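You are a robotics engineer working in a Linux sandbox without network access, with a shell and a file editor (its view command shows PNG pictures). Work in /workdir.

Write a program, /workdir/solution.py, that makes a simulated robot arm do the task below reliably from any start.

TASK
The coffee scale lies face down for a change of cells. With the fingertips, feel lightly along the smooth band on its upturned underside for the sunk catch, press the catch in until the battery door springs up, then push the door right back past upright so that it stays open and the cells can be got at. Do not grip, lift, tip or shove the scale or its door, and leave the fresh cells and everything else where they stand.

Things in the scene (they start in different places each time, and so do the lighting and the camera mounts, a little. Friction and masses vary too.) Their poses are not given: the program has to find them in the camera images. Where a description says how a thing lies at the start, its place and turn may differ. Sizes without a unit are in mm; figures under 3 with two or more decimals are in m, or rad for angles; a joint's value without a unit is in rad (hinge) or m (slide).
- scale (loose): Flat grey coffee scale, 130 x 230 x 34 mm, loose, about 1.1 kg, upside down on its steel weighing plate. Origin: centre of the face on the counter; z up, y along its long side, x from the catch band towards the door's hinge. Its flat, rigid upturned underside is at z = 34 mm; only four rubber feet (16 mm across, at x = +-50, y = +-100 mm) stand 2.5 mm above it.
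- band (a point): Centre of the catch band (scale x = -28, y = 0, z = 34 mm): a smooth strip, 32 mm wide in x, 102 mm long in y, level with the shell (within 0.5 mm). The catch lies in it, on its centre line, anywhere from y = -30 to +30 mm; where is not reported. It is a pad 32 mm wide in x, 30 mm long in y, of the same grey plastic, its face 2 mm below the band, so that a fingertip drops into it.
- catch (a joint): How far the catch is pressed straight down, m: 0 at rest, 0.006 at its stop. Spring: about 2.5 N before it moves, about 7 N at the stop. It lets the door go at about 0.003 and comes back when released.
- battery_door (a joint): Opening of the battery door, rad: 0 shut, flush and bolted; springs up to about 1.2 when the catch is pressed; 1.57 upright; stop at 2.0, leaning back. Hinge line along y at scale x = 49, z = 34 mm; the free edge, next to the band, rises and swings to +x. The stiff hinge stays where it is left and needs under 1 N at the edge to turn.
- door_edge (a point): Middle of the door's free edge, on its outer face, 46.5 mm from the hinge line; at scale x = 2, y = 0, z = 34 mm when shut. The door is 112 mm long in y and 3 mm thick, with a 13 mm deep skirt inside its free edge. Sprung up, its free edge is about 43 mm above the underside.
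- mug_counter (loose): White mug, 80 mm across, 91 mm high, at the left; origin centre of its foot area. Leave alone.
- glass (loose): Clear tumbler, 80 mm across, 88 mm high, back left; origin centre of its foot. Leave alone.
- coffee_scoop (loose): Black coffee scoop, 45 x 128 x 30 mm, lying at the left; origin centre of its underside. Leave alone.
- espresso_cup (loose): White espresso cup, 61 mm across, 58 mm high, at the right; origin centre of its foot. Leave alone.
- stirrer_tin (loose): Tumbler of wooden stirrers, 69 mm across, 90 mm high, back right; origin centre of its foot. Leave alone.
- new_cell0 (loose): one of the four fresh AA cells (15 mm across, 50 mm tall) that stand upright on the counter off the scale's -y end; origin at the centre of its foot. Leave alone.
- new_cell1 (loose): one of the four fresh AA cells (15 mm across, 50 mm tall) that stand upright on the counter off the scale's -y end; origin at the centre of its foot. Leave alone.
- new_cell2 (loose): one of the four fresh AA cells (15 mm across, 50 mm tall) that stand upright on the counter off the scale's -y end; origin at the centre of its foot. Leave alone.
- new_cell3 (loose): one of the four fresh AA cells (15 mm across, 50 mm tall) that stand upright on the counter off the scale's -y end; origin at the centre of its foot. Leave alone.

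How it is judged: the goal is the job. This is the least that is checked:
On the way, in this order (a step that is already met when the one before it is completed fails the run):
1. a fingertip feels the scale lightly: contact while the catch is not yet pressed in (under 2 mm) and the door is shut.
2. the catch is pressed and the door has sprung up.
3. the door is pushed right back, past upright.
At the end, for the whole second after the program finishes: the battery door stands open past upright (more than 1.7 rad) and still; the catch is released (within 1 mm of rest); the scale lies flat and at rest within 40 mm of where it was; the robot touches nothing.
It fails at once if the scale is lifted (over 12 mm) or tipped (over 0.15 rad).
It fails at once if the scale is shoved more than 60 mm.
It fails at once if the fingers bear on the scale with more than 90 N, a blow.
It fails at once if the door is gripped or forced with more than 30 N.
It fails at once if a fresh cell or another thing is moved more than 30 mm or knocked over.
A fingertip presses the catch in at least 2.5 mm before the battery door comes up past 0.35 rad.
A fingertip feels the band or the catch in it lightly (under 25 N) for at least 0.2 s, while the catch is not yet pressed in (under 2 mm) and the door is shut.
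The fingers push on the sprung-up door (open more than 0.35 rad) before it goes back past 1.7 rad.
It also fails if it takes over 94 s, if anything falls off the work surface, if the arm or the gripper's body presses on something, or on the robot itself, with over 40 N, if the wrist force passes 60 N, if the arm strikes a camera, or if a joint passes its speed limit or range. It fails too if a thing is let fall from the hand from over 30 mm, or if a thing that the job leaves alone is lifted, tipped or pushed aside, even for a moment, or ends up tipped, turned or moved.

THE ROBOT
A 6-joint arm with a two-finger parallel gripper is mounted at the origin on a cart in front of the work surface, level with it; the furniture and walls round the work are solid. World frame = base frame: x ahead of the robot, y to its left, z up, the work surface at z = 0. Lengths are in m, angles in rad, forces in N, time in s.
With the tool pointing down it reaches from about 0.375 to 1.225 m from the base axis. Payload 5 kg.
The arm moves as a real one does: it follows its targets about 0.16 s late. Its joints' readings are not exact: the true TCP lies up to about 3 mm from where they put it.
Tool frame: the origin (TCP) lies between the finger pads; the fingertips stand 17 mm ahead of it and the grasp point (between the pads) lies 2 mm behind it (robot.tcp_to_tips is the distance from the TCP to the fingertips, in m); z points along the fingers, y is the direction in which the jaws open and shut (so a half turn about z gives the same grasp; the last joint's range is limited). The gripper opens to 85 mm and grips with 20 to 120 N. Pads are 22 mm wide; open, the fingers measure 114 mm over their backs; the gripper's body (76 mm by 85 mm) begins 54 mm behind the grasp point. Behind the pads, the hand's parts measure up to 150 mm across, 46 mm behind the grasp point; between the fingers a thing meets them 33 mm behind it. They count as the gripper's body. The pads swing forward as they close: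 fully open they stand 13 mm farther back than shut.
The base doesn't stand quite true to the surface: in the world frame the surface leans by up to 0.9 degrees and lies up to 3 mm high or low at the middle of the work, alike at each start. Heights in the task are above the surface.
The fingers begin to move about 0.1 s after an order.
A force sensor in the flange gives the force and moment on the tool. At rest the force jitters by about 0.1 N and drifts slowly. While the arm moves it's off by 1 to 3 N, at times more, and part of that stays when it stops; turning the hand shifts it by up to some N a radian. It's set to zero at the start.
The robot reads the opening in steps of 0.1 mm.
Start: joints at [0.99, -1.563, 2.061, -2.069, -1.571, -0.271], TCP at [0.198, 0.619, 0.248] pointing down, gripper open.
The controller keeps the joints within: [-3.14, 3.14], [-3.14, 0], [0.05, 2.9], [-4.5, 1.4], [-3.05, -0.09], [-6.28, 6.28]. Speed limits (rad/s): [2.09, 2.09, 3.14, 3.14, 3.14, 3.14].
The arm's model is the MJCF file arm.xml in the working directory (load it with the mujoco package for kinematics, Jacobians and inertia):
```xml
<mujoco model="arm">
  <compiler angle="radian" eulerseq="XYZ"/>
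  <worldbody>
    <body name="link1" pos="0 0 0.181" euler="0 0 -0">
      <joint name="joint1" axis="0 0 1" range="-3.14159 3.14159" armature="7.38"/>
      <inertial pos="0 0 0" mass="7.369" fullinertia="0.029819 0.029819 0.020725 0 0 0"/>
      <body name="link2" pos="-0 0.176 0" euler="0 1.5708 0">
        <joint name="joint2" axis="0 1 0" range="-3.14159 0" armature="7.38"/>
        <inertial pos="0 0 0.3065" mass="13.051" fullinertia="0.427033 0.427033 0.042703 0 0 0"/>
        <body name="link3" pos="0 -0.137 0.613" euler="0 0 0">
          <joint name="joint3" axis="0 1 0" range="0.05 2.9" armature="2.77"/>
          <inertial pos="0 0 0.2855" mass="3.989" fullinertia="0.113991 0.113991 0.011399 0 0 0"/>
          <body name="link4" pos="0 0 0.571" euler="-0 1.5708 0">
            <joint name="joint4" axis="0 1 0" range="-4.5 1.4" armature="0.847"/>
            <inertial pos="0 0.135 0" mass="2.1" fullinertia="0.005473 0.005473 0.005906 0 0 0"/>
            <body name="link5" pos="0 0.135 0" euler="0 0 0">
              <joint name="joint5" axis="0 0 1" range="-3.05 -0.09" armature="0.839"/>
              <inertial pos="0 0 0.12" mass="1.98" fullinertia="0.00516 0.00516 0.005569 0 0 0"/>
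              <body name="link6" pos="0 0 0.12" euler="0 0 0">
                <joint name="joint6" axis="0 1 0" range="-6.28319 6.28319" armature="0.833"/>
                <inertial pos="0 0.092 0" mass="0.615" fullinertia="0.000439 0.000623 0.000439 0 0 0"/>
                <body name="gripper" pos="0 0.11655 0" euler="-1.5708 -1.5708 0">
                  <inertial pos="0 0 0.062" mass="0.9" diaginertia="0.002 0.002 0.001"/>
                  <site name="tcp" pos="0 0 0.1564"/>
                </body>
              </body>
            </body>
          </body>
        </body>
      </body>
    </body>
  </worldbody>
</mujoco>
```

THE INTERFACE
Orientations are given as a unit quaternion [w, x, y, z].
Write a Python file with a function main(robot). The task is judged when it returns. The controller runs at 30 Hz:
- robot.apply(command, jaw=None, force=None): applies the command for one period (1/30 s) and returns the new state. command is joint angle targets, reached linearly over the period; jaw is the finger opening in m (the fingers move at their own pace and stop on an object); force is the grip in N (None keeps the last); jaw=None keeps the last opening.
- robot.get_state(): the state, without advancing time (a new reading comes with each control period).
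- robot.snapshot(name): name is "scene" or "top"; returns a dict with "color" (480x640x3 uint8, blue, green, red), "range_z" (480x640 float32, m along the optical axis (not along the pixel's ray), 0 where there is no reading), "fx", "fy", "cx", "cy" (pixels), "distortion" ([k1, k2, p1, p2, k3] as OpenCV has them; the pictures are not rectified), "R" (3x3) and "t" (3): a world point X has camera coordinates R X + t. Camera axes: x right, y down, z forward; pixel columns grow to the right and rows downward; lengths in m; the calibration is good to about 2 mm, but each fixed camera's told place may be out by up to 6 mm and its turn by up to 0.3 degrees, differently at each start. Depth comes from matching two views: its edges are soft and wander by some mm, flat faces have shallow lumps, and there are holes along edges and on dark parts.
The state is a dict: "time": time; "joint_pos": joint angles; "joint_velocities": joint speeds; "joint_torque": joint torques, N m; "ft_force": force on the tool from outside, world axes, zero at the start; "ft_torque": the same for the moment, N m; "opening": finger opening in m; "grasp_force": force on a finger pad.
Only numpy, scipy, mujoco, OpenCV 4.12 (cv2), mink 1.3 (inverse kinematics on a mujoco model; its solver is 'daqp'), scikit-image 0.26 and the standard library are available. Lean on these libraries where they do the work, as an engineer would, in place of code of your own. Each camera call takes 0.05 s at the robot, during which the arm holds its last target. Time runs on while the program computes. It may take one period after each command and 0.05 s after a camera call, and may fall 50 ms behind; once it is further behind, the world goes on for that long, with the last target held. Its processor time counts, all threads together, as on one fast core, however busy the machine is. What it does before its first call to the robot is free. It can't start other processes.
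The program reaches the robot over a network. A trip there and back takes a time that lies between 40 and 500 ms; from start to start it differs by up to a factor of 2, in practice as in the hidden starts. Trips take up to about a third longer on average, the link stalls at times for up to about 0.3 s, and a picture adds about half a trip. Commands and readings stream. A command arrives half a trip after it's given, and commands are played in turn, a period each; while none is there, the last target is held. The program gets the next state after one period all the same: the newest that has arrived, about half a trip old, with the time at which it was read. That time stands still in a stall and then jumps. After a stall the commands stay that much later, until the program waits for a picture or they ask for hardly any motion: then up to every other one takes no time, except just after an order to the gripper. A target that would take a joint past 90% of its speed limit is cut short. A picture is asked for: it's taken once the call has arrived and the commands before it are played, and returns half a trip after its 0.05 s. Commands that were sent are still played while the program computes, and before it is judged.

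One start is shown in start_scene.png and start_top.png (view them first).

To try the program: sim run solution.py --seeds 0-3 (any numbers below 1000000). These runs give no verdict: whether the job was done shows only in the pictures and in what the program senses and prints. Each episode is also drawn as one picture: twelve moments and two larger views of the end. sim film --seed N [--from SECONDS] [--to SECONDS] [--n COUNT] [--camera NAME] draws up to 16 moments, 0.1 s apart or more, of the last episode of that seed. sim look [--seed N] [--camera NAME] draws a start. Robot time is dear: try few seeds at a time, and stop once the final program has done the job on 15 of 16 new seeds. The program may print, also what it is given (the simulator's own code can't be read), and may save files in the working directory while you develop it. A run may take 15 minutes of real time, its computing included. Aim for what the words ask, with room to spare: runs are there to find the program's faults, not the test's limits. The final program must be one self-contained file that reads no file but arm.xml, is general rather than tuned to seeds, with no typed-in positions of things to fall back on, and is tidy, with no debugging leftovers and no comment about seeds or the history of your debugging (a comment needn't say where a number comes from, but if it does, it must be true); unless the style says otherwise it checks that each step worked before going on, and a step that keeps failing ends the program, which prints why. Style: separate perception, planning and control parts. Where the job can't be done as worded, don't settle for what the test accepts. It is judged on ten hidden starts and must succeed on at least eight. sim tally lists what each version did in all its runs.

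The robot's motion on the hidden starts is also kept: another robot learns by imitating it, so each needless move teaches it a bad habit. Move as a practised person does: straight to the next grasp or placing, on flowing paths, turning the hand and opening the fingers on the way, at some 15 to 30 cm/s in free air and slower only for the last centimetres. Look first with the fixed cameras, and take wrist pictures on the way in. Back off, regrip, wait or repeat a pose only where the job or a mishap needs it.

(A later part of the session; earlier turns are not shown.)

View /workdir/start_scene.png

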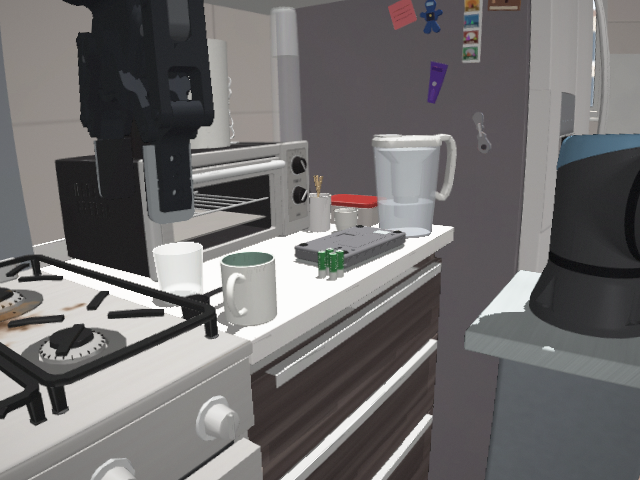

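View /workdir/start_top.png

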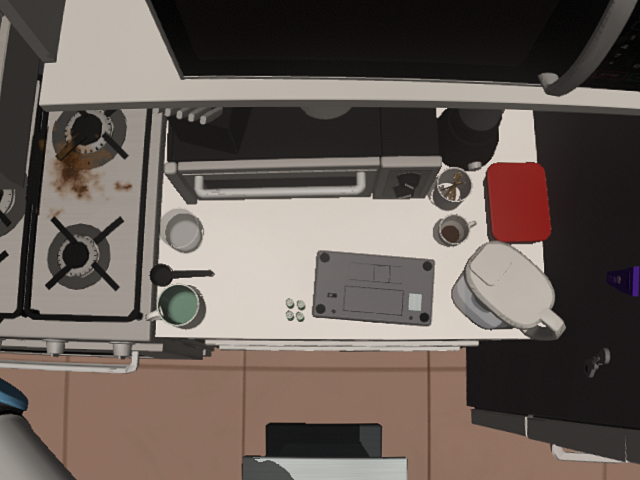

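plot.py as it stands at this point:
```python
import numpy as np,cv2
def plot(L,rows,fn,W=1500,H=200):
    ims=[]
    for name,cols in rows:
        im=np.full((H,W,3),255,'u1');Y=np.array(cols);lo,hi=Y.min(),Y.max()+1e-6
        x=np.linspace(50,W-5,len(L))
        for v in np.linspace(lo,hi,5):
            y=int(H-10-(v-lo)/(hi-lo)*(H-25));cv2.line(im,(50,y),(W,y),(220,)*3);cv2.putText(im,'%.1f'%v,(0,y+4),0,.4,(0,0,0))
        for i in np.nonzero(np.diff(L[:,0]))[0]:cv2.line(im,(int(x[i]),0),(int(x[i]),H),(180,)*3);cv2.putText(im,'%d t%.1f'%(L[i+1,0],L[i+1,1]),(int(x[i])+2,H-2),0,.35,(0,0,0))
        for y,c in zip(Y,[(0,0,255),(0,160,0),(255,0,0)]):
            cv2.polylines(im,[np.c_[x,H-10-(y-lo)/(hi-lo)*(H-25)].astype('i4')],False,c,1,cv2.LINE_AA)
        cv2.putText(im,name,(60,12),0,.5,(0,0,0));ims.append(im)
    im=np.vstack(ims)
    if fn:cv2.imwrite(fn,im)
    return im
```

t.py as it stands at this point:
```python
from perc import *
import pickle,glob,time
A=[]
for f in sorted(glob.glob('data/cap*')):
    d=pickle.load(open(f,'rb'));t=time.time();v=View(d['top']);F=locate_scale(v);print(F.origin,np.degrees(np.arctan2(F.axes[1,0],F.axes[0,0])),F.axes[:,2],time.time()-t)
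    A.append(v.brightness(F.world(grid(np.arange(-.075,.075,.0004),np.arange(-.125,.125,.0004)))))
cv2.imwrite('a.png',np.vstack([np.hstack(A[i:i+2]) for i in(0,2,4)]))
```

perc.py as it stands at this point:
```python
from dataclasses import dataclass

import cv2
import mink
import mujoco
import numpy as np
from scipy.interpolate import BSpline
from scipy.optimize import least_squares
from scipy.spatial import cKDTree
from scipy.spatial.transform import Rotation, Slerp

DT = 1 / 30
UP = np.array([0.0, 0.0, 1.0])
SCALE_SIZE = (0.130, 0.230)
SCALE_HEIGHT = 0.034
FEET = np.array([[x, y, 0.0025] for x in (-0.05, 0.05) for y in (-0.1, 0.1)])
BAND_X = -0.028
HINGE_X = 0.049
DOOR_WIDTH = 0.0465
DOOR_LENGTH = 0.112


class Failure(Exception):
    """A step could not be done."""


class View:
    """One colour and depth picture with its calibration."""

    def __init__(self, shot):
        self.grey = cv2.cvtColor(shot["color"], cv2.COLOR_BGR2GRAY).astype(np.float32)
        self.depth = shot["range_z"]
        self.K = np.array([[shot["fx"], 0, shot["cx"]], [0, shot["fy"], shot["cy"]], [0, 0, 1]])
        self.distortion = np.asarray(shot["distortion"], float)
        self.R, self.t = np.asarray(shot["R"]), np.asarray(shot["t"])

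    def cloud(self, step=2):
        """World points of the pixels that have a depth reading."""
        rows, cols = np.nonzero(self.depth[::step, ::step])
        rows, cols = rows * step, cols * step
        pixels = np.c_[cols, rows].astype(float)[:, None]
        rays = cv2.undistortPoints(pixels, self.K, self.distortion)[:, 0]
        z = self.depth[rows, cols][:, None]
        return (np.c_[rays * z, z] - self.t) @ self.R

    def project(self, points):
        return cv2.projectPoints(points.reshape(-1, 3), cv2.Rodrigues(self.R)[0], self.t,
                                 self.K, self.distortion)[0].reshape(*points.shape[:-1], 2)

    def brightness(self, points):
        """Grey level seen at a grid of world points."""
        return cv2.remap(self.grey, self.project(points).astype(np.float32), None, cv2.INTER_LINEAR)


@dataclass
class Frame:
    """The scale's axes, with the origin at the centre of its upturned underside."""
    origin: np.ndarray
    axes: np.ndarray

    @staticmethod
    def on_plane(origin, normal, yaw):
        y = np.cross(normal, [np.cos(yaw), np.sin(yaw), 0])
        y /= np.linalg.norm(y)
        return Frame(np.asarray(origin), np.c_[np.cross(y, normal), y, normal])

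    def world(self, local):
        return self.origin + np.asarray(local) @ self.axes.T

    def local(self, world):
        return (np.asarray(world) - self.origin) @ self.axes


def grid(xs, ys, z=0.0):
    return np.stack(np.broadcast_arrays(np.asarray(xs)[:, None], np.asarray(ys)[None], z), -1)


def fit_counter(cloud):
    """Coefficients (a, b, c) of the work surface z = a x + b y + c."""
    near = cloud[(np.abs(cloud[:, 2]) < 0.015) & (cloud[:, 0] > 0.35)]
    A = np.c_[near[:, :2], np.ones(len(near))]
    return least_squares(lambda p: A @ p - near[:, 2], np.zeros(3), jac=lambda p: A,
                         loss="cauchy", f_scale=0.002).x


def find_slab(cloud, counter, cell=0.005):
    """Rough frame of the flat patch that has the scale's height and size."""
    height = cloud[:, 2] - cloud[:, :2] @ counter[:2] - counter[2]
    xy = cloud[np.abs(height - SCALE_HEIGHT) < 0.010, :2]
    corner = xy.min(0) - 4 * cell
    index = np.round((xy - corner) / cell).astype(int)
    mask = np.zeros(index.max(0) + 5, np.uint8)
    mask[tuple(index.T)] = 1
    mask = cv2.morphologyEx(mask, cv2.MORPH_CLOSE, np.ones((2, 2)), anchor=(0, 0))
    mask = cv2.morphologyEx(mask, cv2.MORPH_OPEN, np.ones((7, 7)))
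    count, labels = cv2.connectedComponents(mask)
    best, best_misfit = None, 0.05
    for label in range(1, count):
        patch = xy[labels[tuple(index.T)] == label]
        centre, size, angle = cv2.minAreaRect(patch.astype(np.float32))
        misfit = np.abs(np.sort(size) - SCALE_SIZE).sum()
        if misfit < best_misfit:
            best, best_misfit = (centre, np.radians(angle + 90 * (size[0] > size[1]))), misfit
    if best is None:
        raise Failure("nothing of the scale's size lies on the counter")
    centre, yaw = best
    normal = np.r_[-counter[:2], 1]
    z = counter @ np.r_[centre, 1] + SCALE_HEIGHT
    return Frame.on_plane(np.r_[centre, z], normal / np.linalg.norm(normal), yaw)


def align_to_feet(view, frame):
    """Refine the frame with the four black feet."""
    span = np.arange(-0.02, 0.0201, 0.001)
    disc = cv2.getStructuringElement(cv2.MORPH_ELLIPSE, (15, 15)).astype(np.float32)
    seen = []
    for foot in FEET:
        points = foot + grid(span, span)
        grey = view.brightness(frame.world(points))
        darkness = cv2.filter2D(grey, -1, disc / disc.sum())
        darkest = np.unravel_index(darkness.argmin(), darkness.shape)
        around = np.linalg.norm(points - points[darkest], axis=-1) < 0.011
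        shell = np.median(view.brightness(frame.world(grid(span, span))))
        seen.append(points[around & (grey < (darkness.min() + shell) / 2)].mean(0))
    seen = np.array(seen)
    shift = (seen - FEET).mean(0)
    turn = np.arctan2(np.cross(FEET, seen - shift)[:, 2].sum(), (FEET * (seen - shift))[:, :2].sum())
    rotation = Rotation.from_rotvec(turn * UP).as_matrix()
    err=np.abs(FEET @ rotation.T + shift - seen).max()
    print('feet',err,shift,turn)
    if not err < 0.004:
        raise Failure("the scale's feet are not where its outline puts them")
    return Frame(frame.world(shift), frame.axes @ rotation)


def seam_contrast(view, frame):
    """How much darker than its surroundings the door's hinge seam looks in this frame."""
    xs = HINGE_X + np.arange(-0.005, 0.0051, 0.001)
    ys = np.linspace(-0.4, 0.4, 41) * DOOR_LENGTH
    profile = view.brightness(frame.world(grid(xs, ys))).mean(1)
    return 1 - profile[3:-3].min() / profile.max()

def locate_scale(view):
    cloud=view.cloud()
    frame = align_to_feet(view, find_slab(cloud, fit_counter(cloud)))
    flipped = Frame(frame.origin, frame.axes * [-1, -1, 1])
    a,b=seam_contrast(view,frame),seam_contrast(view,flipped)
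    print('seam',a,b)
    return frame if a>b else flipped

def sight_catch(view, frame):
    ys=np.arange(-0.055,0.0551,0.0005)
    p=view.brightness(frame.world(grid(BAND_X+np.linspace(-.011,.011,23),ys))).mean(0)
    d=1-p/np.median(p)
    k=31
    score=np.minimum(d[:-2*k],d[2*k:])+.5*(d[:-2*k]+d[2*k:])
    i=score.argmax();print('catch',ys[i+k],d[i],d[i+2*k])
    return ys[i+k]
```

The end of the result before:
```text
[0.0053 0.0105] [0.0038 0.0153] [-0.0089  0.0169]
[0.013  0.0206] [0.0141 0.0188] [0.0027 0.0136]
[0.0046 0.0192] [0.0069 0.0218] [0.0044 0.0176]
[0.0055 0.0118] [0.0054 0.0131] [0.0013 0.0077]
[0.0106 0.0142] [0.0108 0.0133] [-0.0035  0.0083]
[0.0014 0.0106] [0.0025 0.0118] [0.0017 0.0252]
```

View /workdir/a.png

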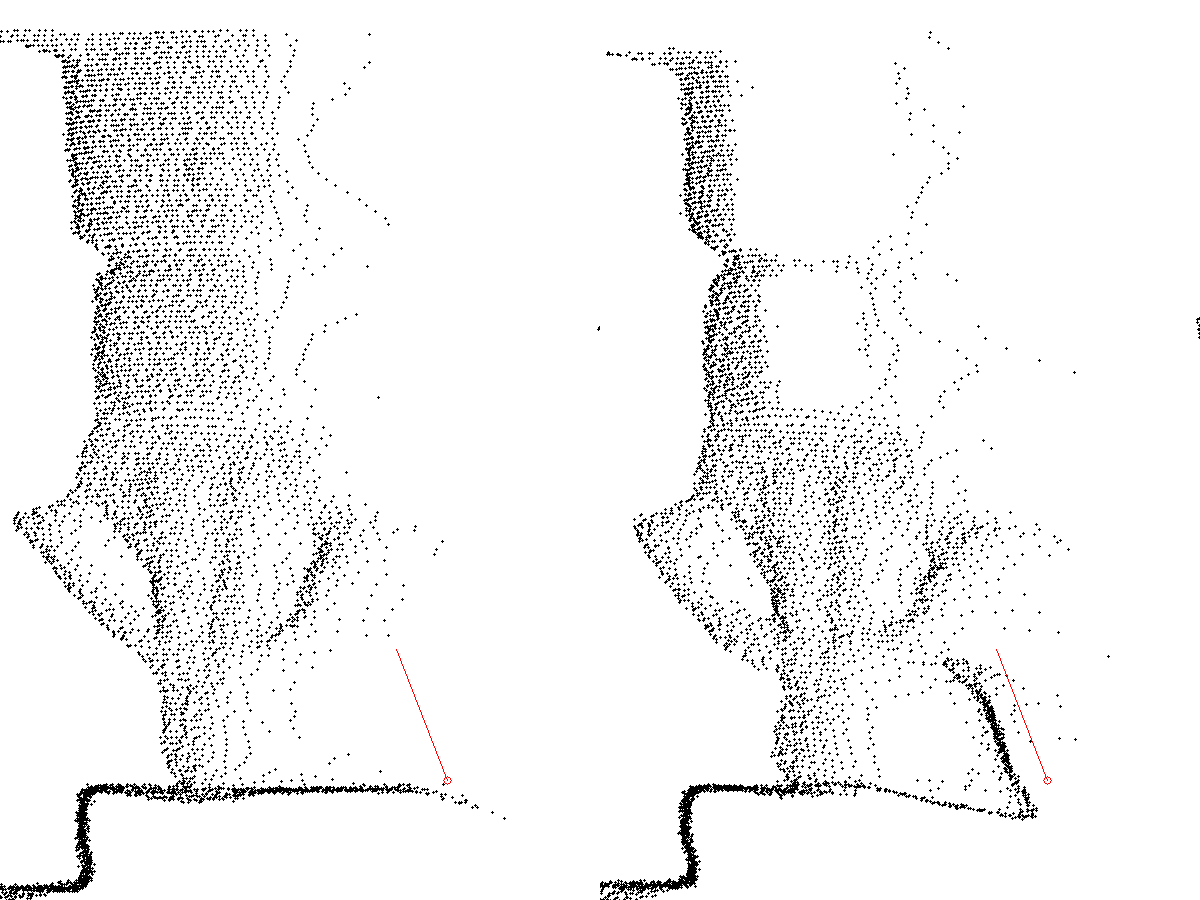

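```bash
cd /workdir; cat > solution.py <<'E'
"""Open the battery door of an upturned coffee scale.

The top camera locates the scale. The shut fingertips land on the band, glide along it until
they drop into the catch, press the catch in, and push the sprung door back to its stop. The
scene camera confirms the door's angle. Units are m, rad, N and s.
"""
from collections import deque
from dataclasses import dataclass

import cv2
import mink
import mujoco
import numpy as np
from scipy.interpolate import BSpline
from scipy.optimize import least_squares
from scipy.spatial import cKDTree
from scipy.spatial.transform import Rotation, Slerp

DT = 1 / 30
UP = np.array([0.0, 0.0, 1.0])

# The scale, in its own axes, with heights taken from its upturned underside.
SCALE_SIZE = (0.130, 0.230)
SCALE_HEIGHT = 0.034
FEET = np.array([[x, y, 0.0025] for x in (-0.05, 0.05) for y in (-0.1, 0.1)])
BAND_X = -0.028
CATCH_RANGE = 0.030
CATCH_LENGTH = 0.030
CATCH_RECESS = 0.002
HINGE_X = 0.049
DOOR_LENGTH = 0.112
DOOR_WIDTH = 0.0465
DOOR_THICKNESS = 0.003
DOOR_SKIRT = 0.013
DOOR_STOP = 2.0
DOOR_OPEN = 1.75

# The shut hand: balls (offset along the jaw axis, distance behind the tips, radius).
HAND_BALLS = np.array([[0, 0.045, 0.025], [-0.05, 0.085, 0.02], [0.05, 0.085, 0.02],
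                       [0, 0.11, 0.043], [0, 0.14, 0.043], [0, 0.17, 0.048], [0, 0.21, 0.048],
                       [0, 0.25, 0.055]])
WRIST_RADIUS = 0.06
FINGER_THICKNESS = 0.007
GRIP_FORCE = 60.0

# Motion and touch.
CRUISE_SPEED = 0.27
ACCELERATION = 0.5
CLEARANCE = 0.02
HOVER = 0.009              # covers the camera's error in the scale's height
STIFFNESS = 22e3           # force on the shell per metre of target below it
TIP_STIFFNESS = 55e3       # the same per metre of measured travel
GLIDE_FORCE = 1.3          # the pads drag the scale along at about 4 N
GLIDE_SPEED = 0.008
GLIDE_RUN_UP = 0.022
DROP_TO_CENTRE = 0.007     # from where the tips leave the band to the middle of the catch
PRESS_TRAVEL = 0.0045
PUSH_HEIGHT = 0.028
PLACE_ERROR = 0.010        # how far the scale may lie from where the camera puts it


class Failure(Exception):
    """A step of the job could not be done."""


# ------------------------------------------------------------------ perception

class View:
    """One colour and depth picture with its calibration."""

    def __init__(self, shot):
        self.grey = cv2.cvtColor(shot["color"], cv2.COLOR_BGR2GRAY).astype(np.float32)
        self.depth = shot["range_z"]
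        self.K = np.array([[shot["fx"], 0, shot["cx"]], [0, shot["fy"], shot["cy"]], [0, 0, 1]])
        self.distortion = np.asarray(shot["distortion"], float)
        self.R, self.t = np.asarray(shot["R"]), np.asarray(shot["t"])

    def project(self, points):
        pixels, _ = cv2.projectPoints(points.reshape(-1, 3), cv2.Rodrigues(self.R)[0], self.t,
                                      self.K, self.distortion)
        return pixels.reshape(*points.shape[:-1], 2)

    def brightness(self, points):
        """Grey level seen at a grid of world points."""
        return cv2.remap(self.grey, self.project(points).astype(np.float32), None, cv2.INTER_LINEAR)

    def cloud(self, around=None):
        """World points: a thinned whole picture, or every pixel round the given points."""
        wanted = np.zeros(self.depth.shape, bool)
        if around is None:
            wanted[::2, ::2] = True
        else:
            pixels = self.project(around).clip(0).astype(int)
            (left, top), (right, bottom) = pixels.min(0), pixels.max(0)
            wanted[top:bottom, left:right] = True
        rows, cols = np.nonzero(wanted & (self.depth > 0))
        if not len(rows):
            return np.empty((0, 3))
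        rays = cv2.undistortPoints(np.c_[cols, rows].astype(float)[:, None], self.K, self.distortion)
        z = self.depth[rows, cols][:, None]
        return (np.c_[rays[:, 0] * z, z] - self.t) @ self.R


@dataclass
class Frame:
    """The scale's axes, with the origin at the centre of its upturned underside."""
    origin: np.ndarray
    axes: np.ndarray

    def world(self, local):
        return self.origin + np.asarray(local) @ self.axes.T

    def local(self, world):
        return (np.asarray(world) - self.origin) @ self.axes


def grid(xs, ys):
    """Points on the underside's plane, with rows along x and columns along y."""
    return np.stack(np.broadcast_arrays(xs[:, None], ys[None], 0.0), -1)


def fit_counter(cloud):
    """Coefficients (a, b, c) of the work surface z = a x + b y + c."""
    near = cloud[np.abs(cloud[:, 2]) < 0.016]
    A = np.c_[near[:, :2], np.ones(len(near))]
    return least_squares(lambda p: A @ p - near[:, 2], np.zeros(3), jac=lambda p: A,
                         loss="cauchy", f_scale=0.002).x


def find_slab(cloud, cell=0.005):
    """Centre and yaw, up to a half turn, of the flat patch with the scale's height and size."""
    counter = fit_counter(cloud)
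    height = cloud[:, 2] - cloud[:, :2] @ counter[:2] - counter[2]
    xy = cloud[np.abs(height - SCALE_HEIGHT) < 0.011, :2]
    cells = tuple((np.round((xy - xy.min(0)) / cell).astype(int) + 4).T)
    mask = np.zeros(np.max(cells, axis=1) + 5, np.uint8)
    mask[cells] = 1
    mask = cv2.morphologyEx(mask, cv2.MORPH_CLOSE, np.ones((3, 3)))
    mask = cv2.morphologyEx(mask, cv2.MORPH_OPEN, np.ones((13, 13)))
    count, labels = cv2.connectedComponents(mask)
    best, best_misfit = None, 0.06
    for label in range(1, count):
        centre, size, angle = cv2.minAreaRect(xy[labels[cells] == label].astype(np.float32))
        misfit = np.abs(np.sort(size) - SCALE_SIZE).sum()
        if misfit < best_misfit:
            best, best_misfit = (centre, np.radians(angle + 90 * (size[0] > size[1]))), misfit
    if best is None:
        raise Failure("nothing of the scale's size lies on the counter")
    return best


def rest_on_counter(cloud, centre, yaw):
    """The frame of a scale lying flat on the counter at this place."""
    distance = np.linalg.norm(cloud[:, :2] - centre, axis=1)
    counter = fit_counter(cloud[distance < 0.28])
    z = np.r_[-counter[:2], 1] / np.linalg.norm(np.r_[counter[:2], 1])
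    y = np.cross(z, [np.cos(yaw), np.sin(yaw), 0])
    y /= np.linalg.norm(y)
    return Frame(np.r_[centre, counter @ np.r_[centre, 1] + SCALE_HEIGHT], np.c_[np.cross(y, z), y, z])


def align_to_feet(view, frame):
    """Refine the frame with the four black feet."""
    span = np.linspace(-0.025, 0.025, 51)
    disc = cv2.getStructuringElement(cv2.MORPH_ELLIPSE, (15, 15)).astype(np.float32)
    shell = np.median(view.brightness(frame.world(grid(span, span))))
    seen = np.zeros_like(FEET)
    for i, foot in enumerate(FEET):
        points = foot + grid(span, span)
        grey = view.brightness(frame.world(points))
        blurred = cv2.filter2D(grey, -1, disc / disc.sum())
        darkest = points.reshape(-1, 3)[blurred.argmin()]
        near = np.linalg.norm(points - darkest, axis=-1) < 0.011
        seen[i] = points[near & (grey < (blurred.min() + shell) / 2)].mean(0)
    shift = (seen - FEET).mean(0)
    seen -= shift
    turn = np.arctan2(np.cross(FEET, seen)[:, 2].sum(), (FEET * seen)[:, :2].sum())
    rotation = Rotation.from_rotvec(turn * UP).as_matrix()
    if not np.abs(FEET @ rotation.T - seen).max() < 0.004:
        raise Failure("the scale's feet are not where its outline puts them")
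    return Frame(frame.world(shift), frame.axes @ rotation)


def door_seam_contrast(view, frame):
    """How much darker than the shell the seams at the door's hinge and free edge look."""
    along = np.linspace(-0.4, 0.4, 41) * DOOR_LENGTH
    contrast = 0.0
    for x in (HINGE_X, HINGE_X - DOOR_WIDTH):
        profile = view.brightness(frame.world(grid(x + np.linspace(-0.002, 0.002, 5), along))).mean(1)
        door = view.brightness(frame.world(grid(np.array([HINGE_X - DOOR_WIDTH / 2]), along)))
        contrast += 1 - profile.min() / np.median(door)
    return contrast


def locate_scale(view, cloud):
    frame = align_to_feet(view, rest_on_counter(cloud, *find_slab(cloud)))
    turned = Frame(frame.origin, frame.axes * [-1, -1, 1])
    return max(frame, turned, key=lambda f: door_seam_contrast(view, f))


def glimpse_catch(view, frame, step=0.0005):
    """The y at which two faint seams a catch's length apart cross the band, or None."""
    half = round(CATCH_LENGTH / 2 / step) + 1
    reach = round(CATCH_RANGE / step) + half + 2
    ys = np.arange(-reach, reach + 1) * step
    profile = view.brightness(frame.world(grid(BAND_X + np.linspace(-0.011, 0.011, 23), ys))).mean(0)
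    dark = 1 - profile / np.median(profile)
    both = np.minimum(dark[:-2 * half], dark[2 * half:])
    return ys[both.argmax() + half] if both.max() > 0.05 else None


def door_angle(view, frame):
    """Angle of the raised door, or None if no door stands up from the hinge."""
    box = np.array([[x, y, z] for x in (0, 0.09) for y in (-0.06, 0.06) for z in (0, 0.05)])
    points = frame.local(view.cloud(around=frame.world(box)))
    x, y, z = (points - [HINGE_X, 0, 0]).T
    keep = (np.abs(x) < 0.045) & (np.abs(y) < 0.045) & (z > 0.006) & (z < 0.032)
    x, z = x[keep], z[keep]
    best, support = None, 0
    for angle in np.arange(0.6, 2.3, 0.02):
        off_plane = x * np.sin(angle) + z * np.cos(angle)
        counts = np.histogram(off_plane, np.linspace(-0.02, 0.02, 81))[0]
        count = np.convolve(counts, np.hanning(11)).max()
        if count > support:
            best, support = angle, count
    return best if support > 60 else None


# -------------------------------------------------------------------- planning

class Kinematics:
    """Poses here are the fingertips' position and the tool's rotation matrix."""

    def __init__(self, tcp_to_tips):
        self.config = mink.Configuration(mujoco.MjModel.from_xml_path("arm.xml"))
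        self.task = mink.FrameTask("tcp", "site", position_cost=1.0, orientation_cost=1.0)
        self.tcp_to_tips = tcp_to_tips

    def pose(self, joints):
        self.config.update(joints)
        tcp = self.config.get_transform_frame_to_world("tcp", "site")
        rotation = tcp.rotation().as_matrix()
        return tcp.translation() + self.tcp_to_tips * rotation[:, 2], rotation

    def solve(self, tip, rotation, seed):
        self.config.update(seed)
        self.task.set_target(mink.SE3.from_rotation_and_translation(
            mink.SO3.from_matrix(rotation), tip - self.tcp_to_tips * rotation[:, 2]))
        for _ in range(20):
            if np.linalg.norm(self.task.compute_error(self.config)) < 1e-6:
                return self.config.q
            step = mink.solve_ik(self.config, [self.task], 1.0, "daqp", damping=1e-6)
            self.config.integrate_inplace(step, 1.0)
        raise Failure("the arm cannot reach the scale")

    def balls(self, joints):
        """Centres and radii of balls that cover the hand, above the fingers, and the wrist."""
        tip, rotation = self.pose(joints)
        hand = tip + HAND_BALLS[:, :1] * rotation[:, 1] - HAND_BALLS[:, 1:2] * rotation[:, 2]
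        wrist = [self.config.data.body(name).xpos for name in ("link4", "link5", "link6")]
        return np.r_[hand, wrist], np.r_[HAND_BALLS[:, 2], [WRIST_RADIUS] * 3]


def sweep(points, turn_from, turn_to, speed, end_speed=0.0, turned_by=0.85):
    """Poses, one per period, along the smooth curve that these control points shape."""
    degree = min(3, len(points) - 1)
    knots = np.r_[[0] * degree, np.linspace(0, 1, len(points) - degree + 1), [1] * degree]
    curve = BSpline(knots, np.array(points), degree)(np.linspace(0, 1, 400))
    s = np.r_[0, np.cumsum(np.linalg.norm(np.diff(curve, axis=0), axis=1))]
    v = np.minimum(np.sqrt(2 * ACCELERATION * np.minimum(s, s[-1] - s + end_speed ** 2 / (2 * ACCELERATION))), speed)
    t = np.r_[0, np.cumsum(2 * np.diff(s) / (v[1:] + v[:-1]))]
    times = np.linspace(0, t[-1], int(np.ceil(t[-1] / DT)) + 1)[1:]
    tips = np.column_stack([np.interp(times, t, coordinate) for coordinate in curve.T])
    u = np.minimum(times / t[-1] / turned_by, 1)
    turns = Slerp([0, 1], Rotation.from_matrix([turn_from, turn_to]))(u * u * (3 - 2 * u))
    return list(zip(tips, turns.as_matrix()))


def tips_x_at_stop(lean):
    """Where the tips stand, at pushing height, when the door meets its stop."""
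    sin, cos = np.sin(DOOR_STOP), np.cos(DOOR_STOP)
    skirt_x = HINGE_X - DOOR_WIDTH * cos - DOOR_SKIRT * sin
    skirt_z = DOOR_WIDTH * sin - DOOR_SKIRT * cos
    on_skirt = skirt_x + (skirt_z - PUSH_HEIGHT) * np.tan(lean)
    on_face = HINGE_X - (PUSH_HEIGHT * cos + DOOR_THICKNESS) / sin
    return min(on_skirt, on_face) - FINGER_THICKNESS


class Planner:
    """Chooses the hand's poses and paths, in the scale's frame, clear of what stands round it."""

    def __init__(self, kinematics, frame, cloud, joints):
        self.kinematics, self.frame, self.joints = kinematics, frame, joints
        local = frame.local(cloud)
        standing = (local[:, 2] > 0.01) & (local[:, 2] < 0.6) & (np.linalg.norm(local[:, :2], axis=1) < 0.45)
        self.obstacles = cKDTree(cloud[standing], balanced_tree=False, compact_nodes=False)
        # The tips' thin side lies across the band, which leaves the most room in the catch.
        start = frame.axes.T @ kinematics.pose(joints)[1]
        choices = [np.array([[0, sign, 0], [sign, 0, 0], [0, 0, -1.0]]) for sign in (1, -1)]
        self.upright = max(choices, key=lambda rotation: np.trace(rotation.T @ start))

    def clearance(self, poses):
        least = np.inf
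        for tip, rotation in poses:
            joints = self.kinematics.solve(self.frame.world(tip), self.frame.axes @ rotation, self.joints)
            centres, radii = self.kinematics.balls(joints)
            least = min(least, (self.obstacles.query(centres, distance_upper_bound=0.1)[0] - radii).min())
        return least

    def clearest(self, options, poses_of):
        """The first option with ample clearance, or else the one with most."""
        gaps = []
        for option in options:
            gaps.append(self.clearance(poses_of(option)))
            if gaps[-1] > CLEARANCE:
                break
        if max(gaps) < 0:
            raise Failure("there is no room for the hand at the scale")
        return options[int(np.argmax(gaps))]

    def approach(self, tip, rotation, goal):
        """One arc from the present pose that comes down on the goal."""
        def arc(height):
            return sweep([tip, tip + (goal - tip) * [0.4, 0.4, 0], goal + height * UP, goal],
                         rotation, self.upright, CRUISE_SPEED)
        return arc(self.clearest((0.12, 0.18, 0.24), lambda height: arc(height)[-12:30:-10]))

    def leaning(self, lean):
        """The hand leant back so that its fingers point towards the door."""
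        return Rotation.from_rotvec([0, -lean, 0]).as_matrix() @ self.upright

    def push_lean(self, y):
        """The least lean that keeps the hand clear at the far end of the push."""
        return self.clearest((0.0, 0.12, 0.24, 0.36), lambda lean: [
            (np.array([tips_x_at_stop(lean) + 0.005, y, PUSH_HEIGHT]), self.leaning(lean))])


def plan_strokes(glimpse):
    """Strokes (x, from y, to y) along the band, the most promising first."""
    end = CATCH_RANGE + GLIDE_RUN_UP
    if glimpse is None:
        first, last = -end, end - PLACE_ERROR
    else:
        way = 1 if glimpse > 0 else -1
        first, last = glimpse - way * GLIDE_RUN_UP, glimpse + way * PLACE_ERROR
    return [(BAND_X + aside, first, last) for aside in (0, -0.009, 0.009)]


# --------------------------------------------------------------------- control

class Arm:
    """Streams fingertip targets and reads back position and force, all in the scale's frame."""

    def __init__(self, robot, kinematics, frame):
        self.robot, self.kinematics, self.frame = robot, kinematics, frame
        state = robot.get_state()
        self.joints = np.array(state["joint_pos"])
        self.rotation = frame.axes.T @ kinematics.pose(self.joints)[1]
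        self.readings = deque(maxlen=24)
        self.zero = np.zeros(3)
        self.time = None
        self.read(state)
        self.target = self.tip.copy()

    def read(self, state):
        self.fresh = state["time"] != self.time
        self.time = state["time"]
        self.tip = self.frame.local(self.kinematics.pose(state["joint_pos"])[0])
        if self.fresh:
            self.readings.append(np.asarray(state["ft_force"]) @ self.frame.axes)

    def force(self, samples=1):
        return np.mean(list(self.readings)[-samples:], axis=0) - self.zero

    def tare(self):
        """Take the recent readings, short of the newest, as no load."""
        self.zero = np.median(list(self.readings)[-18:-3], axis=0)

    def step(self, target, rotation=None):
        self.target = np.array(target, float)
        if rotation is not None:
            self.rotation = rotation
        self.joints = self.kinematics.solve(self.frame.world(self.target),
                                            self.frame.axes @ self.rotation, self.joints)
        self.read(self.robot.apply(self.joints, jaw=0.0, force=GRIP_FORCE))

    def follow(self, poses, force_limit=20.0):
        for tip, rotation in poses:
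            self.step(tip, rotation)
            if np.linalg.norm(self.force(3)) > force_limit:
                raise Failure("the hand met something on its way")

    def move(self, points, speed, rotation=None, **shape):
        rotation = self.rotation if rotation is None else rotation
        self.follow(sweep([self.target, *points], self.rotation, rotation, speed, **shape))

    def creep(self, direction, speed, lead):
        """Advance for one period, never more than `lead` past the last reported position.

        This bounds the overshoot into a contact whatever the link's delay."""
        room = lead - (self.target - self.tip) @ direction
        self.step(self.target + direction * np.clip(room, 0, speed * DT))

    def ticks(self, seconds, task):
        """Periods for a feedback loop that must finish in time."""
        yield from range(round(seconds / DT))
        raise Failure(f"timed out while {task}")


def touch_down(arm):
    """Lower the tips until they feel the scale; return the height of what they touch."""
    for _ in arm.ticks(20, "feeling for the scale"):
        arm.creep(-UP, 0.004, lead=0.0009)
        arm.tare()
        if arm.force()[2] > 2.0 and arm.tip[2] - arm.target[2] < 0.002:
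            return arm.tip[2] + arm.force()[2] / TIP_STIFFNESS
        if arm.tip[2] < -HOVER - 0.006:
            raise Failure("the scale is not under the fingertips")


def glide(arm, last_y):
    """Stroke the band lightly towards last_y; return the height at which the tips left it.

    The tips stop a little past the last place where they felt the band, which is the middle of
    the catch if that is why contact ended. Returns None if the band carried on to the end."""
    way = np.sign(last_y - arm.target[1])
    felt, speed = arm.tip.copy(), 0.0
    for _ in arm.ticks(25, "feeling along the band"):
        load = arm.force(3)[2]
        if load > 0.45 * GLIDE_FORCE:
            felt = arm.tip.copy()
        if way * (felt[1] - last_y) > 0:
            return None
        room = way * (felt[1] - arm.target[1]) + DROP_TO_CENTRE
        if room < 0.0005 and arm.tip[2] < felt[2] - 0.0001:
            return felt[2]
        wanted = GLIDE_SPEED * np.clip(2 - load / GLIDE_FORCE + 0.3, 0, 1)
        speed += np.clip(wanted - speed, -0.004, 0.001)
        rise = np.clip(load - GLIDE_FORCE, -GLIDE_FORCE, GLIDE_FORCE) * 1.8 / STIFFNESS * arm.fresh
        arm.step(arm.target + [0, way * np.clip(room, 0, speed * DT), rise * DT])


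def press(arm, band_z):
    """Sink into the recess and press; return how far below the band the tips got."""
    bottom = band_z - CATCH_RECESS - PRESS_TRAVEL
    for _ in arm.ticks(12, "pressing the catch"):
        depth = band_z - arm.tip[2]
        spring = 0.0 if depth < CATCH_RECESS / 2 else 7.0
        if arm.force()[2] > spring + 2.0 or arm.tip[2] < bottom + 0.0004:
            return depth
        if arm.target[2] > bottom:
            arm.creep(-UP, 0.006, lead=0.0007 if depth < 0.0003 else 0.002)
        else:
            arm.step(arm.target)


def feel_and_press(arm, last_y):
    """From above the band, find the catch and press it; return whether it gave way."""
    surface = touch_down(arm)
    arm.step([*arm.target[:2], surface - GLIDE_FORCE / STIFFNESS])
    for _ in range(3):
        band_z = glide(arm, last_y)
        if band_z is None:
            return False
        depth = press(arm, band_z)
        if depth > CATCH_RECESS / 4:
            return depth > CATCH_RECESS + 0.003
        surface = arm.tip[2] + arm.force()[2] / TIP_STIFFNESS
        arm.step([*arm.target[:2], surface - GLIDE_FORCE / STIFFNESS])
    return False


def push_door(arm, planner):
    """Rise out of the catch, push the door back until its stop is felt, and draw away."""
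    forward = np.array([1.0, 0.0, 0.0])
    x, y, _ = arm.target
    lean = planner.push_lean(y)
    stop_x = tips_x_at_stop(lean)
    arm.move([[x, y, 0.012], [x, y, PUSH_HEIGHT], [x + 0.025, y, PUSH_HEIGHT], [stop_x - PLACE_ERROR - 0.004, y, PUSH_HEIGHT]],
             0.08, planner.leaning(lean), end_speed=0.01, turned_by=0.7)
    arm.tare()
    for _ in arm.ticks(15, "pushing the door"):
        arm.creep(forward, 0.008, lead=0.0025)
        if -arm.force(2)[0] > 2.0 or arm.tip[0] > stop_x + PLACE_ERROR:
            break
    back = arm.tip[0] - 0.03
    arm.move([[back + 0.01, y, PUSH_HEIGHT], [back, y, PUSH_HEIGHT + 0.02], [back, y, 0.09]], 0.15)


def open_battery_door(robot):
    kinematics = Kinematics(robot.tcp_to_tips)
    top = View(robot.snapshot("top"))
    cloud = top.cloud()
    frame = locate_scale(top, cloud)
    arm = Arm(robot, kinematics, frame)
    planner = Planner(kinematics, frame, cloud, arm.joints)

    for attempt, (x, first_y, last_y) in enumerate(plan_strokes(glimpse_catch(top, frame))):
        above = np.array([x, first_y, HOVER])
        if attempt == 0:
            arm.follow(planner.approach(arm.target, arm.rotation, above))
        else:
            arm.move([[*arm.target[:2], 2 * HOVER], above + HOVER * UP, above], 0.08)
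        if feel_and_press(arm, last_y) and door_angle(View(robot.snapshot("scene")), frame):
            break
    else:
        raise Failure("the catch was not found, or the door did not spring up")

    push_door(arm, planner)
    angle = door_angle(View(robot.snapshot("scene")), frame)
    if angle is None or angle < DOOR_OPEN:
        raise Failure("the door does not stand back past upright")
    return angle


def main(robot):
    try:
        print(f"The battery door stands open at about {open_battery_door(robot):.2f} rad.")
    except Failure as reason:
        print(f"Stopped: {reason}.")
E
cat > wrap.py <<'E'

import pickle,os,time
_L=[];_S=[];_ph=[0];_A=[]
def _w(name,ph):
    f=globals()[name]
    def g(*a,**k):
        if ph is not None:_ph[0]=ph
        r=f(*a,**k)
        print(name,None if r is None else np.round(r,4),'t=%.2f'%_L[-1][1] if _L else '',_L[-1][5:8].round(2) if _L and ph else '');return r
    globals()[name]=g
for n,p in(('touch_down',1),('glide',2),('press',3),('push_door',4),('door_angle',None),('glimpse_catch',None)):_w(n,p)
_step=Arm.step
def _st(self,*a):
    _step(self,*a);_A[:]=[self]
    _L.append(np.r_[_ph[0],self.time,self.target*1e3,self.tip*1e3,self.readings[-1],self.zero])
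Arm.step=_st
_cl=Planner.clearance
def _c(self,p):
    r=_cl(self,p);print(' clear %.3f'%r,end='');return r
Planner.clearance=_c
_main=main
class _R:
    def __init__(s,r):s.r=r;s.tcp_to_tips=r.tcp_to_tips;s.apply=r.apply;s.get_state=r.get_state
    def snapshot(s,n):x=s.r.snapshot(n);_S.append(x);return x
def main(robot):
    r=_R(robot);_main(r)
    if _A:
        a=_A[0];F=a.frame;L=np.array(_L)
        print('scale',F.origin.round(3),'yaw',np.degrees(np.arctan2(F.axes[1,0],F.axes[0,0])).round(0),'t0',L[0,1])
        a.move([a.target+[0,0,.12],F.local([.3,.45,.28])],.4);v=View(r.snapshot('top'))
        try:
            G=align_to_feet(v,F);print('MOVED',(F.local(G.origin)*1e3).round(1),np.degrees((F.axes.T@G.axes)[1,0]).round(1))
        except Failure as e:print(e)
        pickle.dump((L,_S,F.origin,F.axes),open('data/r_%d.pkl'%round(abs(_S[0]['t'][0])*1e6),'wb'));print('id',round(abs(_S[0]['t'][0])*1e6))
E
cat > p2.py <<'E'
from plot import *
import pickle,sys
ims=[]
for i in sys.argv[1:]:
    L,S,o,a=pickle.load(open(f'data/r_{i}.pkl','rb'));L=L[np.argmax(L[:,0]>0)-10:]
    ims.append(plot(L,[(i+' x,y',[L[:,5],L[:,6]]),('z',np.clip([L[:,4],L[:,7]],-20,10)),('F',np.clip((L[:,8:11]-L[np.argmax(L[:,0]==2),11:14]).T,-5,7))],None,H=170))
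cv2.imwrite('a.png',np.vstack(ims))
E
cat > t.py <<'E'
from solution import *
import pickle,glob,time
for f in sorted(glob.glob('data/cap*')):
    d=pickle.load(open(f,'rb'));t=time.time();v=View(d['top']);c=v.cloud();F=locate_scale(v,c);g=glimpse_catch(v,F)
    K=Kinematics(.017);q=d['s']['joint_pos'];P=Planner(K,F,c,q);p,R=K.pose(q)
    a=P.approach(F.local(p),F.axes.T@R,np.array([BAND_X,g,HOVER]))
    print(F.origin.round(3),door_seam_contrast(v,F),door_seam_contrast(v,Frame(F.origin,F.axes*[-1,-1,1])),g,len(a),P.clearance(a[30:]),P.push_lean(g),door_angle(View(d['scene']),F),time.time()-t)
E
python3 t.py && cat solution.py wrap.py > dev.py && sim run dev.py --seeds 3-5
```

```text
Traceback (most recent call last):
  File "/workdir/t.py", line 6, in <module>
    a=P.approach(F.local(p),F.axes.T@R,np.array([BAND_X,g,HOVER]))
  File "/workdir/solution.py", line 326, in approach
    return arc(self.clearest((0.12, 0.18, 0.24), lambda height: arc(height)[-12:30:-10]))
               ~~~~~~~~~~~~~^^^^^^^^^^^^^^^^^^^^^^^^^^^^^^^^^^^^^^^^^^^^^^^^^^^^^^^^^^^^
  File "/workdir/solution.py", line 318, in clearest
    raise Failure("there is no room for the hand at the scale")
solution.Failure: there is no room for the hand at the scale
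```

```bash
cd /workdir; cat > t3.py <<'E'
from solution import *
import pickle,glob,time
for f in sorted(glob.glob('data/cap*'))[:2]:
    d=pickle.load(open(f,'rb'));v=View(d['top']);c=v.cloud();F=locate_scale(v,c);g=glimpse_catch(v,F)
    K=Kinematics(.017);q=d['s']['joint_pos'];P=Planner(K,F,c,q);p,R=K.pose(q);tip=F.local(p);goal=np.array([BAND_X,g,HOVER])
    for t,r in sweep([tip, tip + (goal - tip) * [0.4, 0.4, 0], goal + .12 * UP, goal],F.axes.T@R,P.upright,.27)[::10]:
        j=K.solve(F.world(t),F.axes@r,q);cc,rr=K.balls(j);dd,ii=P.obstacles.query(cc);k=(dd-rr).argmin();print(F.world(t).round(3),j.round(2),k,(dd-rr)[k].round(3),P.obstacles.data[ii[k]].round(3))
E
python3 t3.py
```

```text
[0.199 0.618 0.231] [ 0.99 -1.56  2.06 -2.07 -1.57 -0.27] 8 -0.007 [0.257 0.4   0.494]
[0.213 0.589 0.231] [ 0.94 -1.6   2.1  -2.07 -1.57 -0.34] 8 -0.035 [0.261 0.389 0.518]
[0.251 0.517 0.226] [ 0.81 -1.69  2.19 -2.07 -1.57 -0.52] 8 -0.014 [0.243 0.372 0.532]
[0.292 0.437 0.216] [ 0.64 -1.78  2.28 -2.08 -1.57 -0.75] 7 -0.051 [0.292 0.433 0.469]
[0.333 0.359 0.203] [ 0.46 -1.84  2.35 -2.09 -1.56 -1.01] 9 -0.013 [0.187 0.328 0.508]
[0.373 0.281 0.184] [ 0.26 -1.87  2.41 -2.12 -1.56 -1.28] 9 0.052 [0.187 0.328 0.508]
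[0.413 0.205 0.158] [ 0.06 -1.85  2.45 -2.18 -1.56 -1.53] 0 0.114 [0.428 0.239 0.069]
[0.45  0.133 0.121] [-0.1  -1.77  2.48 -2.28 -1.56 -1.73] 2 0.101 [0.62  0.13  0.192]
[0.476 0.083 0.067] [-0.21 -1.64  2.5  -2.44 -1.56 -1.84] 2 0.083 [0.626 0.075 0.171]
[0.479 0.078 0.04 ] [-0.21 -1.57  2.52 -2.52 -1.56 -1.85] 2 0.087 [0.628 0.079 0.164]
[0.198 0.618 0.231] [ 0.99 -1.56  2.06 -2.07 -1.57 -0.27] 8 -0.002 [0.282 0.399 0.526]
[0.213 0.589 0.231] [ 0.94 -1.6   2.1  -2.07 -1.57 -0.33] 8 -0.031 [0.262 0.386 0.523]
[0.248 0.515 0.226] [ 0.81 -1.7   2.2  -2.07 -1.57 -0.47] 8 -0.013 [0.242 0.371 0.537]
[0.287 0.435 0.218] [ 0.65 -1.79  2.29 -2.07 -1.57 -0.67] 10 -0.022 [0.282 0.399 0.526]
[0.325 0.355 0.206] [ 0.46 -1.86  2.36 -2.08 -1.57 -0.89] 10 0.005 [0.277 0.395 0.509]
[0.364 0.275 0.19 ] [ 0.25 -1.9   2.42 -2.1  -1.56 -1.12] 9 0.062 [0.188 0.304 0.568]
[0.401 0.197 0.169] [ 0.05 -1.9   2.46 -2.15 -1.56 -1.35] 0 0.122 [0.428 0.237 0.075]
[0.438 0.121 0.139] [-0.14 -1.84  2.48 -2.23 -1.55 -1.55] 2 0.121 [0.623 0.109 0.187]
[0.472 0.053 0.093] [-0.28 -1.71  2.5  -2.37 -1.55 -1.7 ] 2 0.087 [0.626 0.045 0.192]
[0.485 0.029 0.047] [-0.32 -1.59  2.52 -2.51 -1.55 -1.75] 0 0.043 [0.531 0.023 0.043]
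```

```bash
cd /workdir; python3 - <<'E'
s=open('solution.py').read()
s=s.replace('''        self.obstacles = cKDTree(cloud[standing], balanced_tree=False, compact_nodes=False)
''','''        own_arm = cKDTree(kinematics.balls(joints)[0]).query(cloud[standing])[0] < 0.2
        self.obstacles = cKDTree(cloud[standing][~own_arm])
''')
open('solution.py','w').write(s)
E
python3 t.py && cat solution.py wrap.py > dev.py && sim run dev.py --seeds 3-5
```

```text
[0.508 0.062 0.031] 0.44296384 0.06923443 0.0185 91 inf 0.36 None 0.11515283584594727
[0.512 0.019 0.031] 0.44571662 0.0544672 0.006 96 0.03779479885668343 0.24 None 0.11231088638305664
[0.491 0.094 0.033] 0.43042582 0.05264038 -0.0115 91 inf 0.24 None 0.10657048225402832
[0.473 0.007 0.035] 0.48462403 0.11295116 -0.0245 99 inf 0.0 None 0.11871910095214844
[ 0.499 -0.049  0.028] 0.4556108 0.1348173 -0.026000000000000002 104 0.032365930303840634 0.0 None 0.1268143653869629
[0.497 0.023 0.024] 0.4873029 0.089615226 0.006500000000000001 95 0.04267944019051912 0.24 None 0.11309051513671875
seed 3: ran (22.68 s)
  peaks (forces smoothed over 0.04 s; joint_speed as a share of its limit): {'wrist_N': 16.45, 'joint_speed': 0.43}
  printed:
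    glimpse_catch -0.0245  
     clear inftouch_down -0.004 t=9.44 [-27.97  -2.51  -4.08]
    glide -0.0041 t=12.65 [-28.   -19.42  -4.15]
    press 0.0061 t=14.28 [-27.95 -19.42 -10.15]
    door_angle 0.9 t=14.28 
     clear 0.033push_door None t=18.49 [ 16.14 -19.52  63.9 ]
    door_angle 2.1 t=18.49 
    The battery door stands open at about 2.10 rad.
    scale [0.473 0.007 0.035] yaw 5.0 t0 0.25
    MOVED [ 1.8 -0.3 -0. ] 0.4
    id 25651
seed 4: ran (19.62 s)
  peaks (forces smoothed over 0.04 s; joint_speed as a share of its limit): {'wrist_N': 15.72, 'joint_speed': 0.46}
  printed:
    glimpse_catch 0.0065  
     clear 0.074touch_down 0.0068 t=5.26 [-27.97 -15.5    6.68]
    glide 0.0067 t=8.29 [-28.     1.93   6.59]
    press 0.0061 t=9.96 [-27.91   3.02   0.57]
    door_angle 1.14 t=9.96 
     clear 0.007 clear 0.013 clear 0.023push_door None t=15.44 [26.89  3.01 62.8 ]
    door_angle 1.88 t=15.44 
    The battery door stands open at about 1.88 rad.
    scale [0.497 0.023 0.024] yaw -15.0 t0 0.2583
    MOVED [ 2.2  0.  -0. ] 0.0
    id 27257
seed 5: ran (21.27 s)
  peaks (forces smoothed over 0.04 s; joint_speed as a share of its limit): {'wrist_N': 13.6, 'joint_speed': 0.45}
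  printed:
    glimpse_catch -0.026  
     clear 0.035touch_down 0.0019 t=7.09 [-28.02  -4.     1.8 ]
    glide 0.0018 t=10.32 [-28.   -23.56   1.67]
    press 0.0062 t=11.88 [-28.04 -24.63  -4.39]
    door_angle 1.08 t=11.88 
     clear infpush_door None t=17.13 [ 23.82 -24.55  61.56]
    door_angle 2.0 t=17.13 
    The battery door stands open at about 2.00 rad.
    scale [ 0.499 -0.049  0.028] yaw 170.0 t0 0.225
    MOVED [11.2 -1.5 -0. ] 1.7
    id 26429
seed 3 drawn, picture: /workdir/pics/film_11_3.png
seed 4 drawn, picture: /workdir/pics/film_11_4.png
seed 5 drawn, picture: /workdir/pics/film_11_5.png
3 run
```

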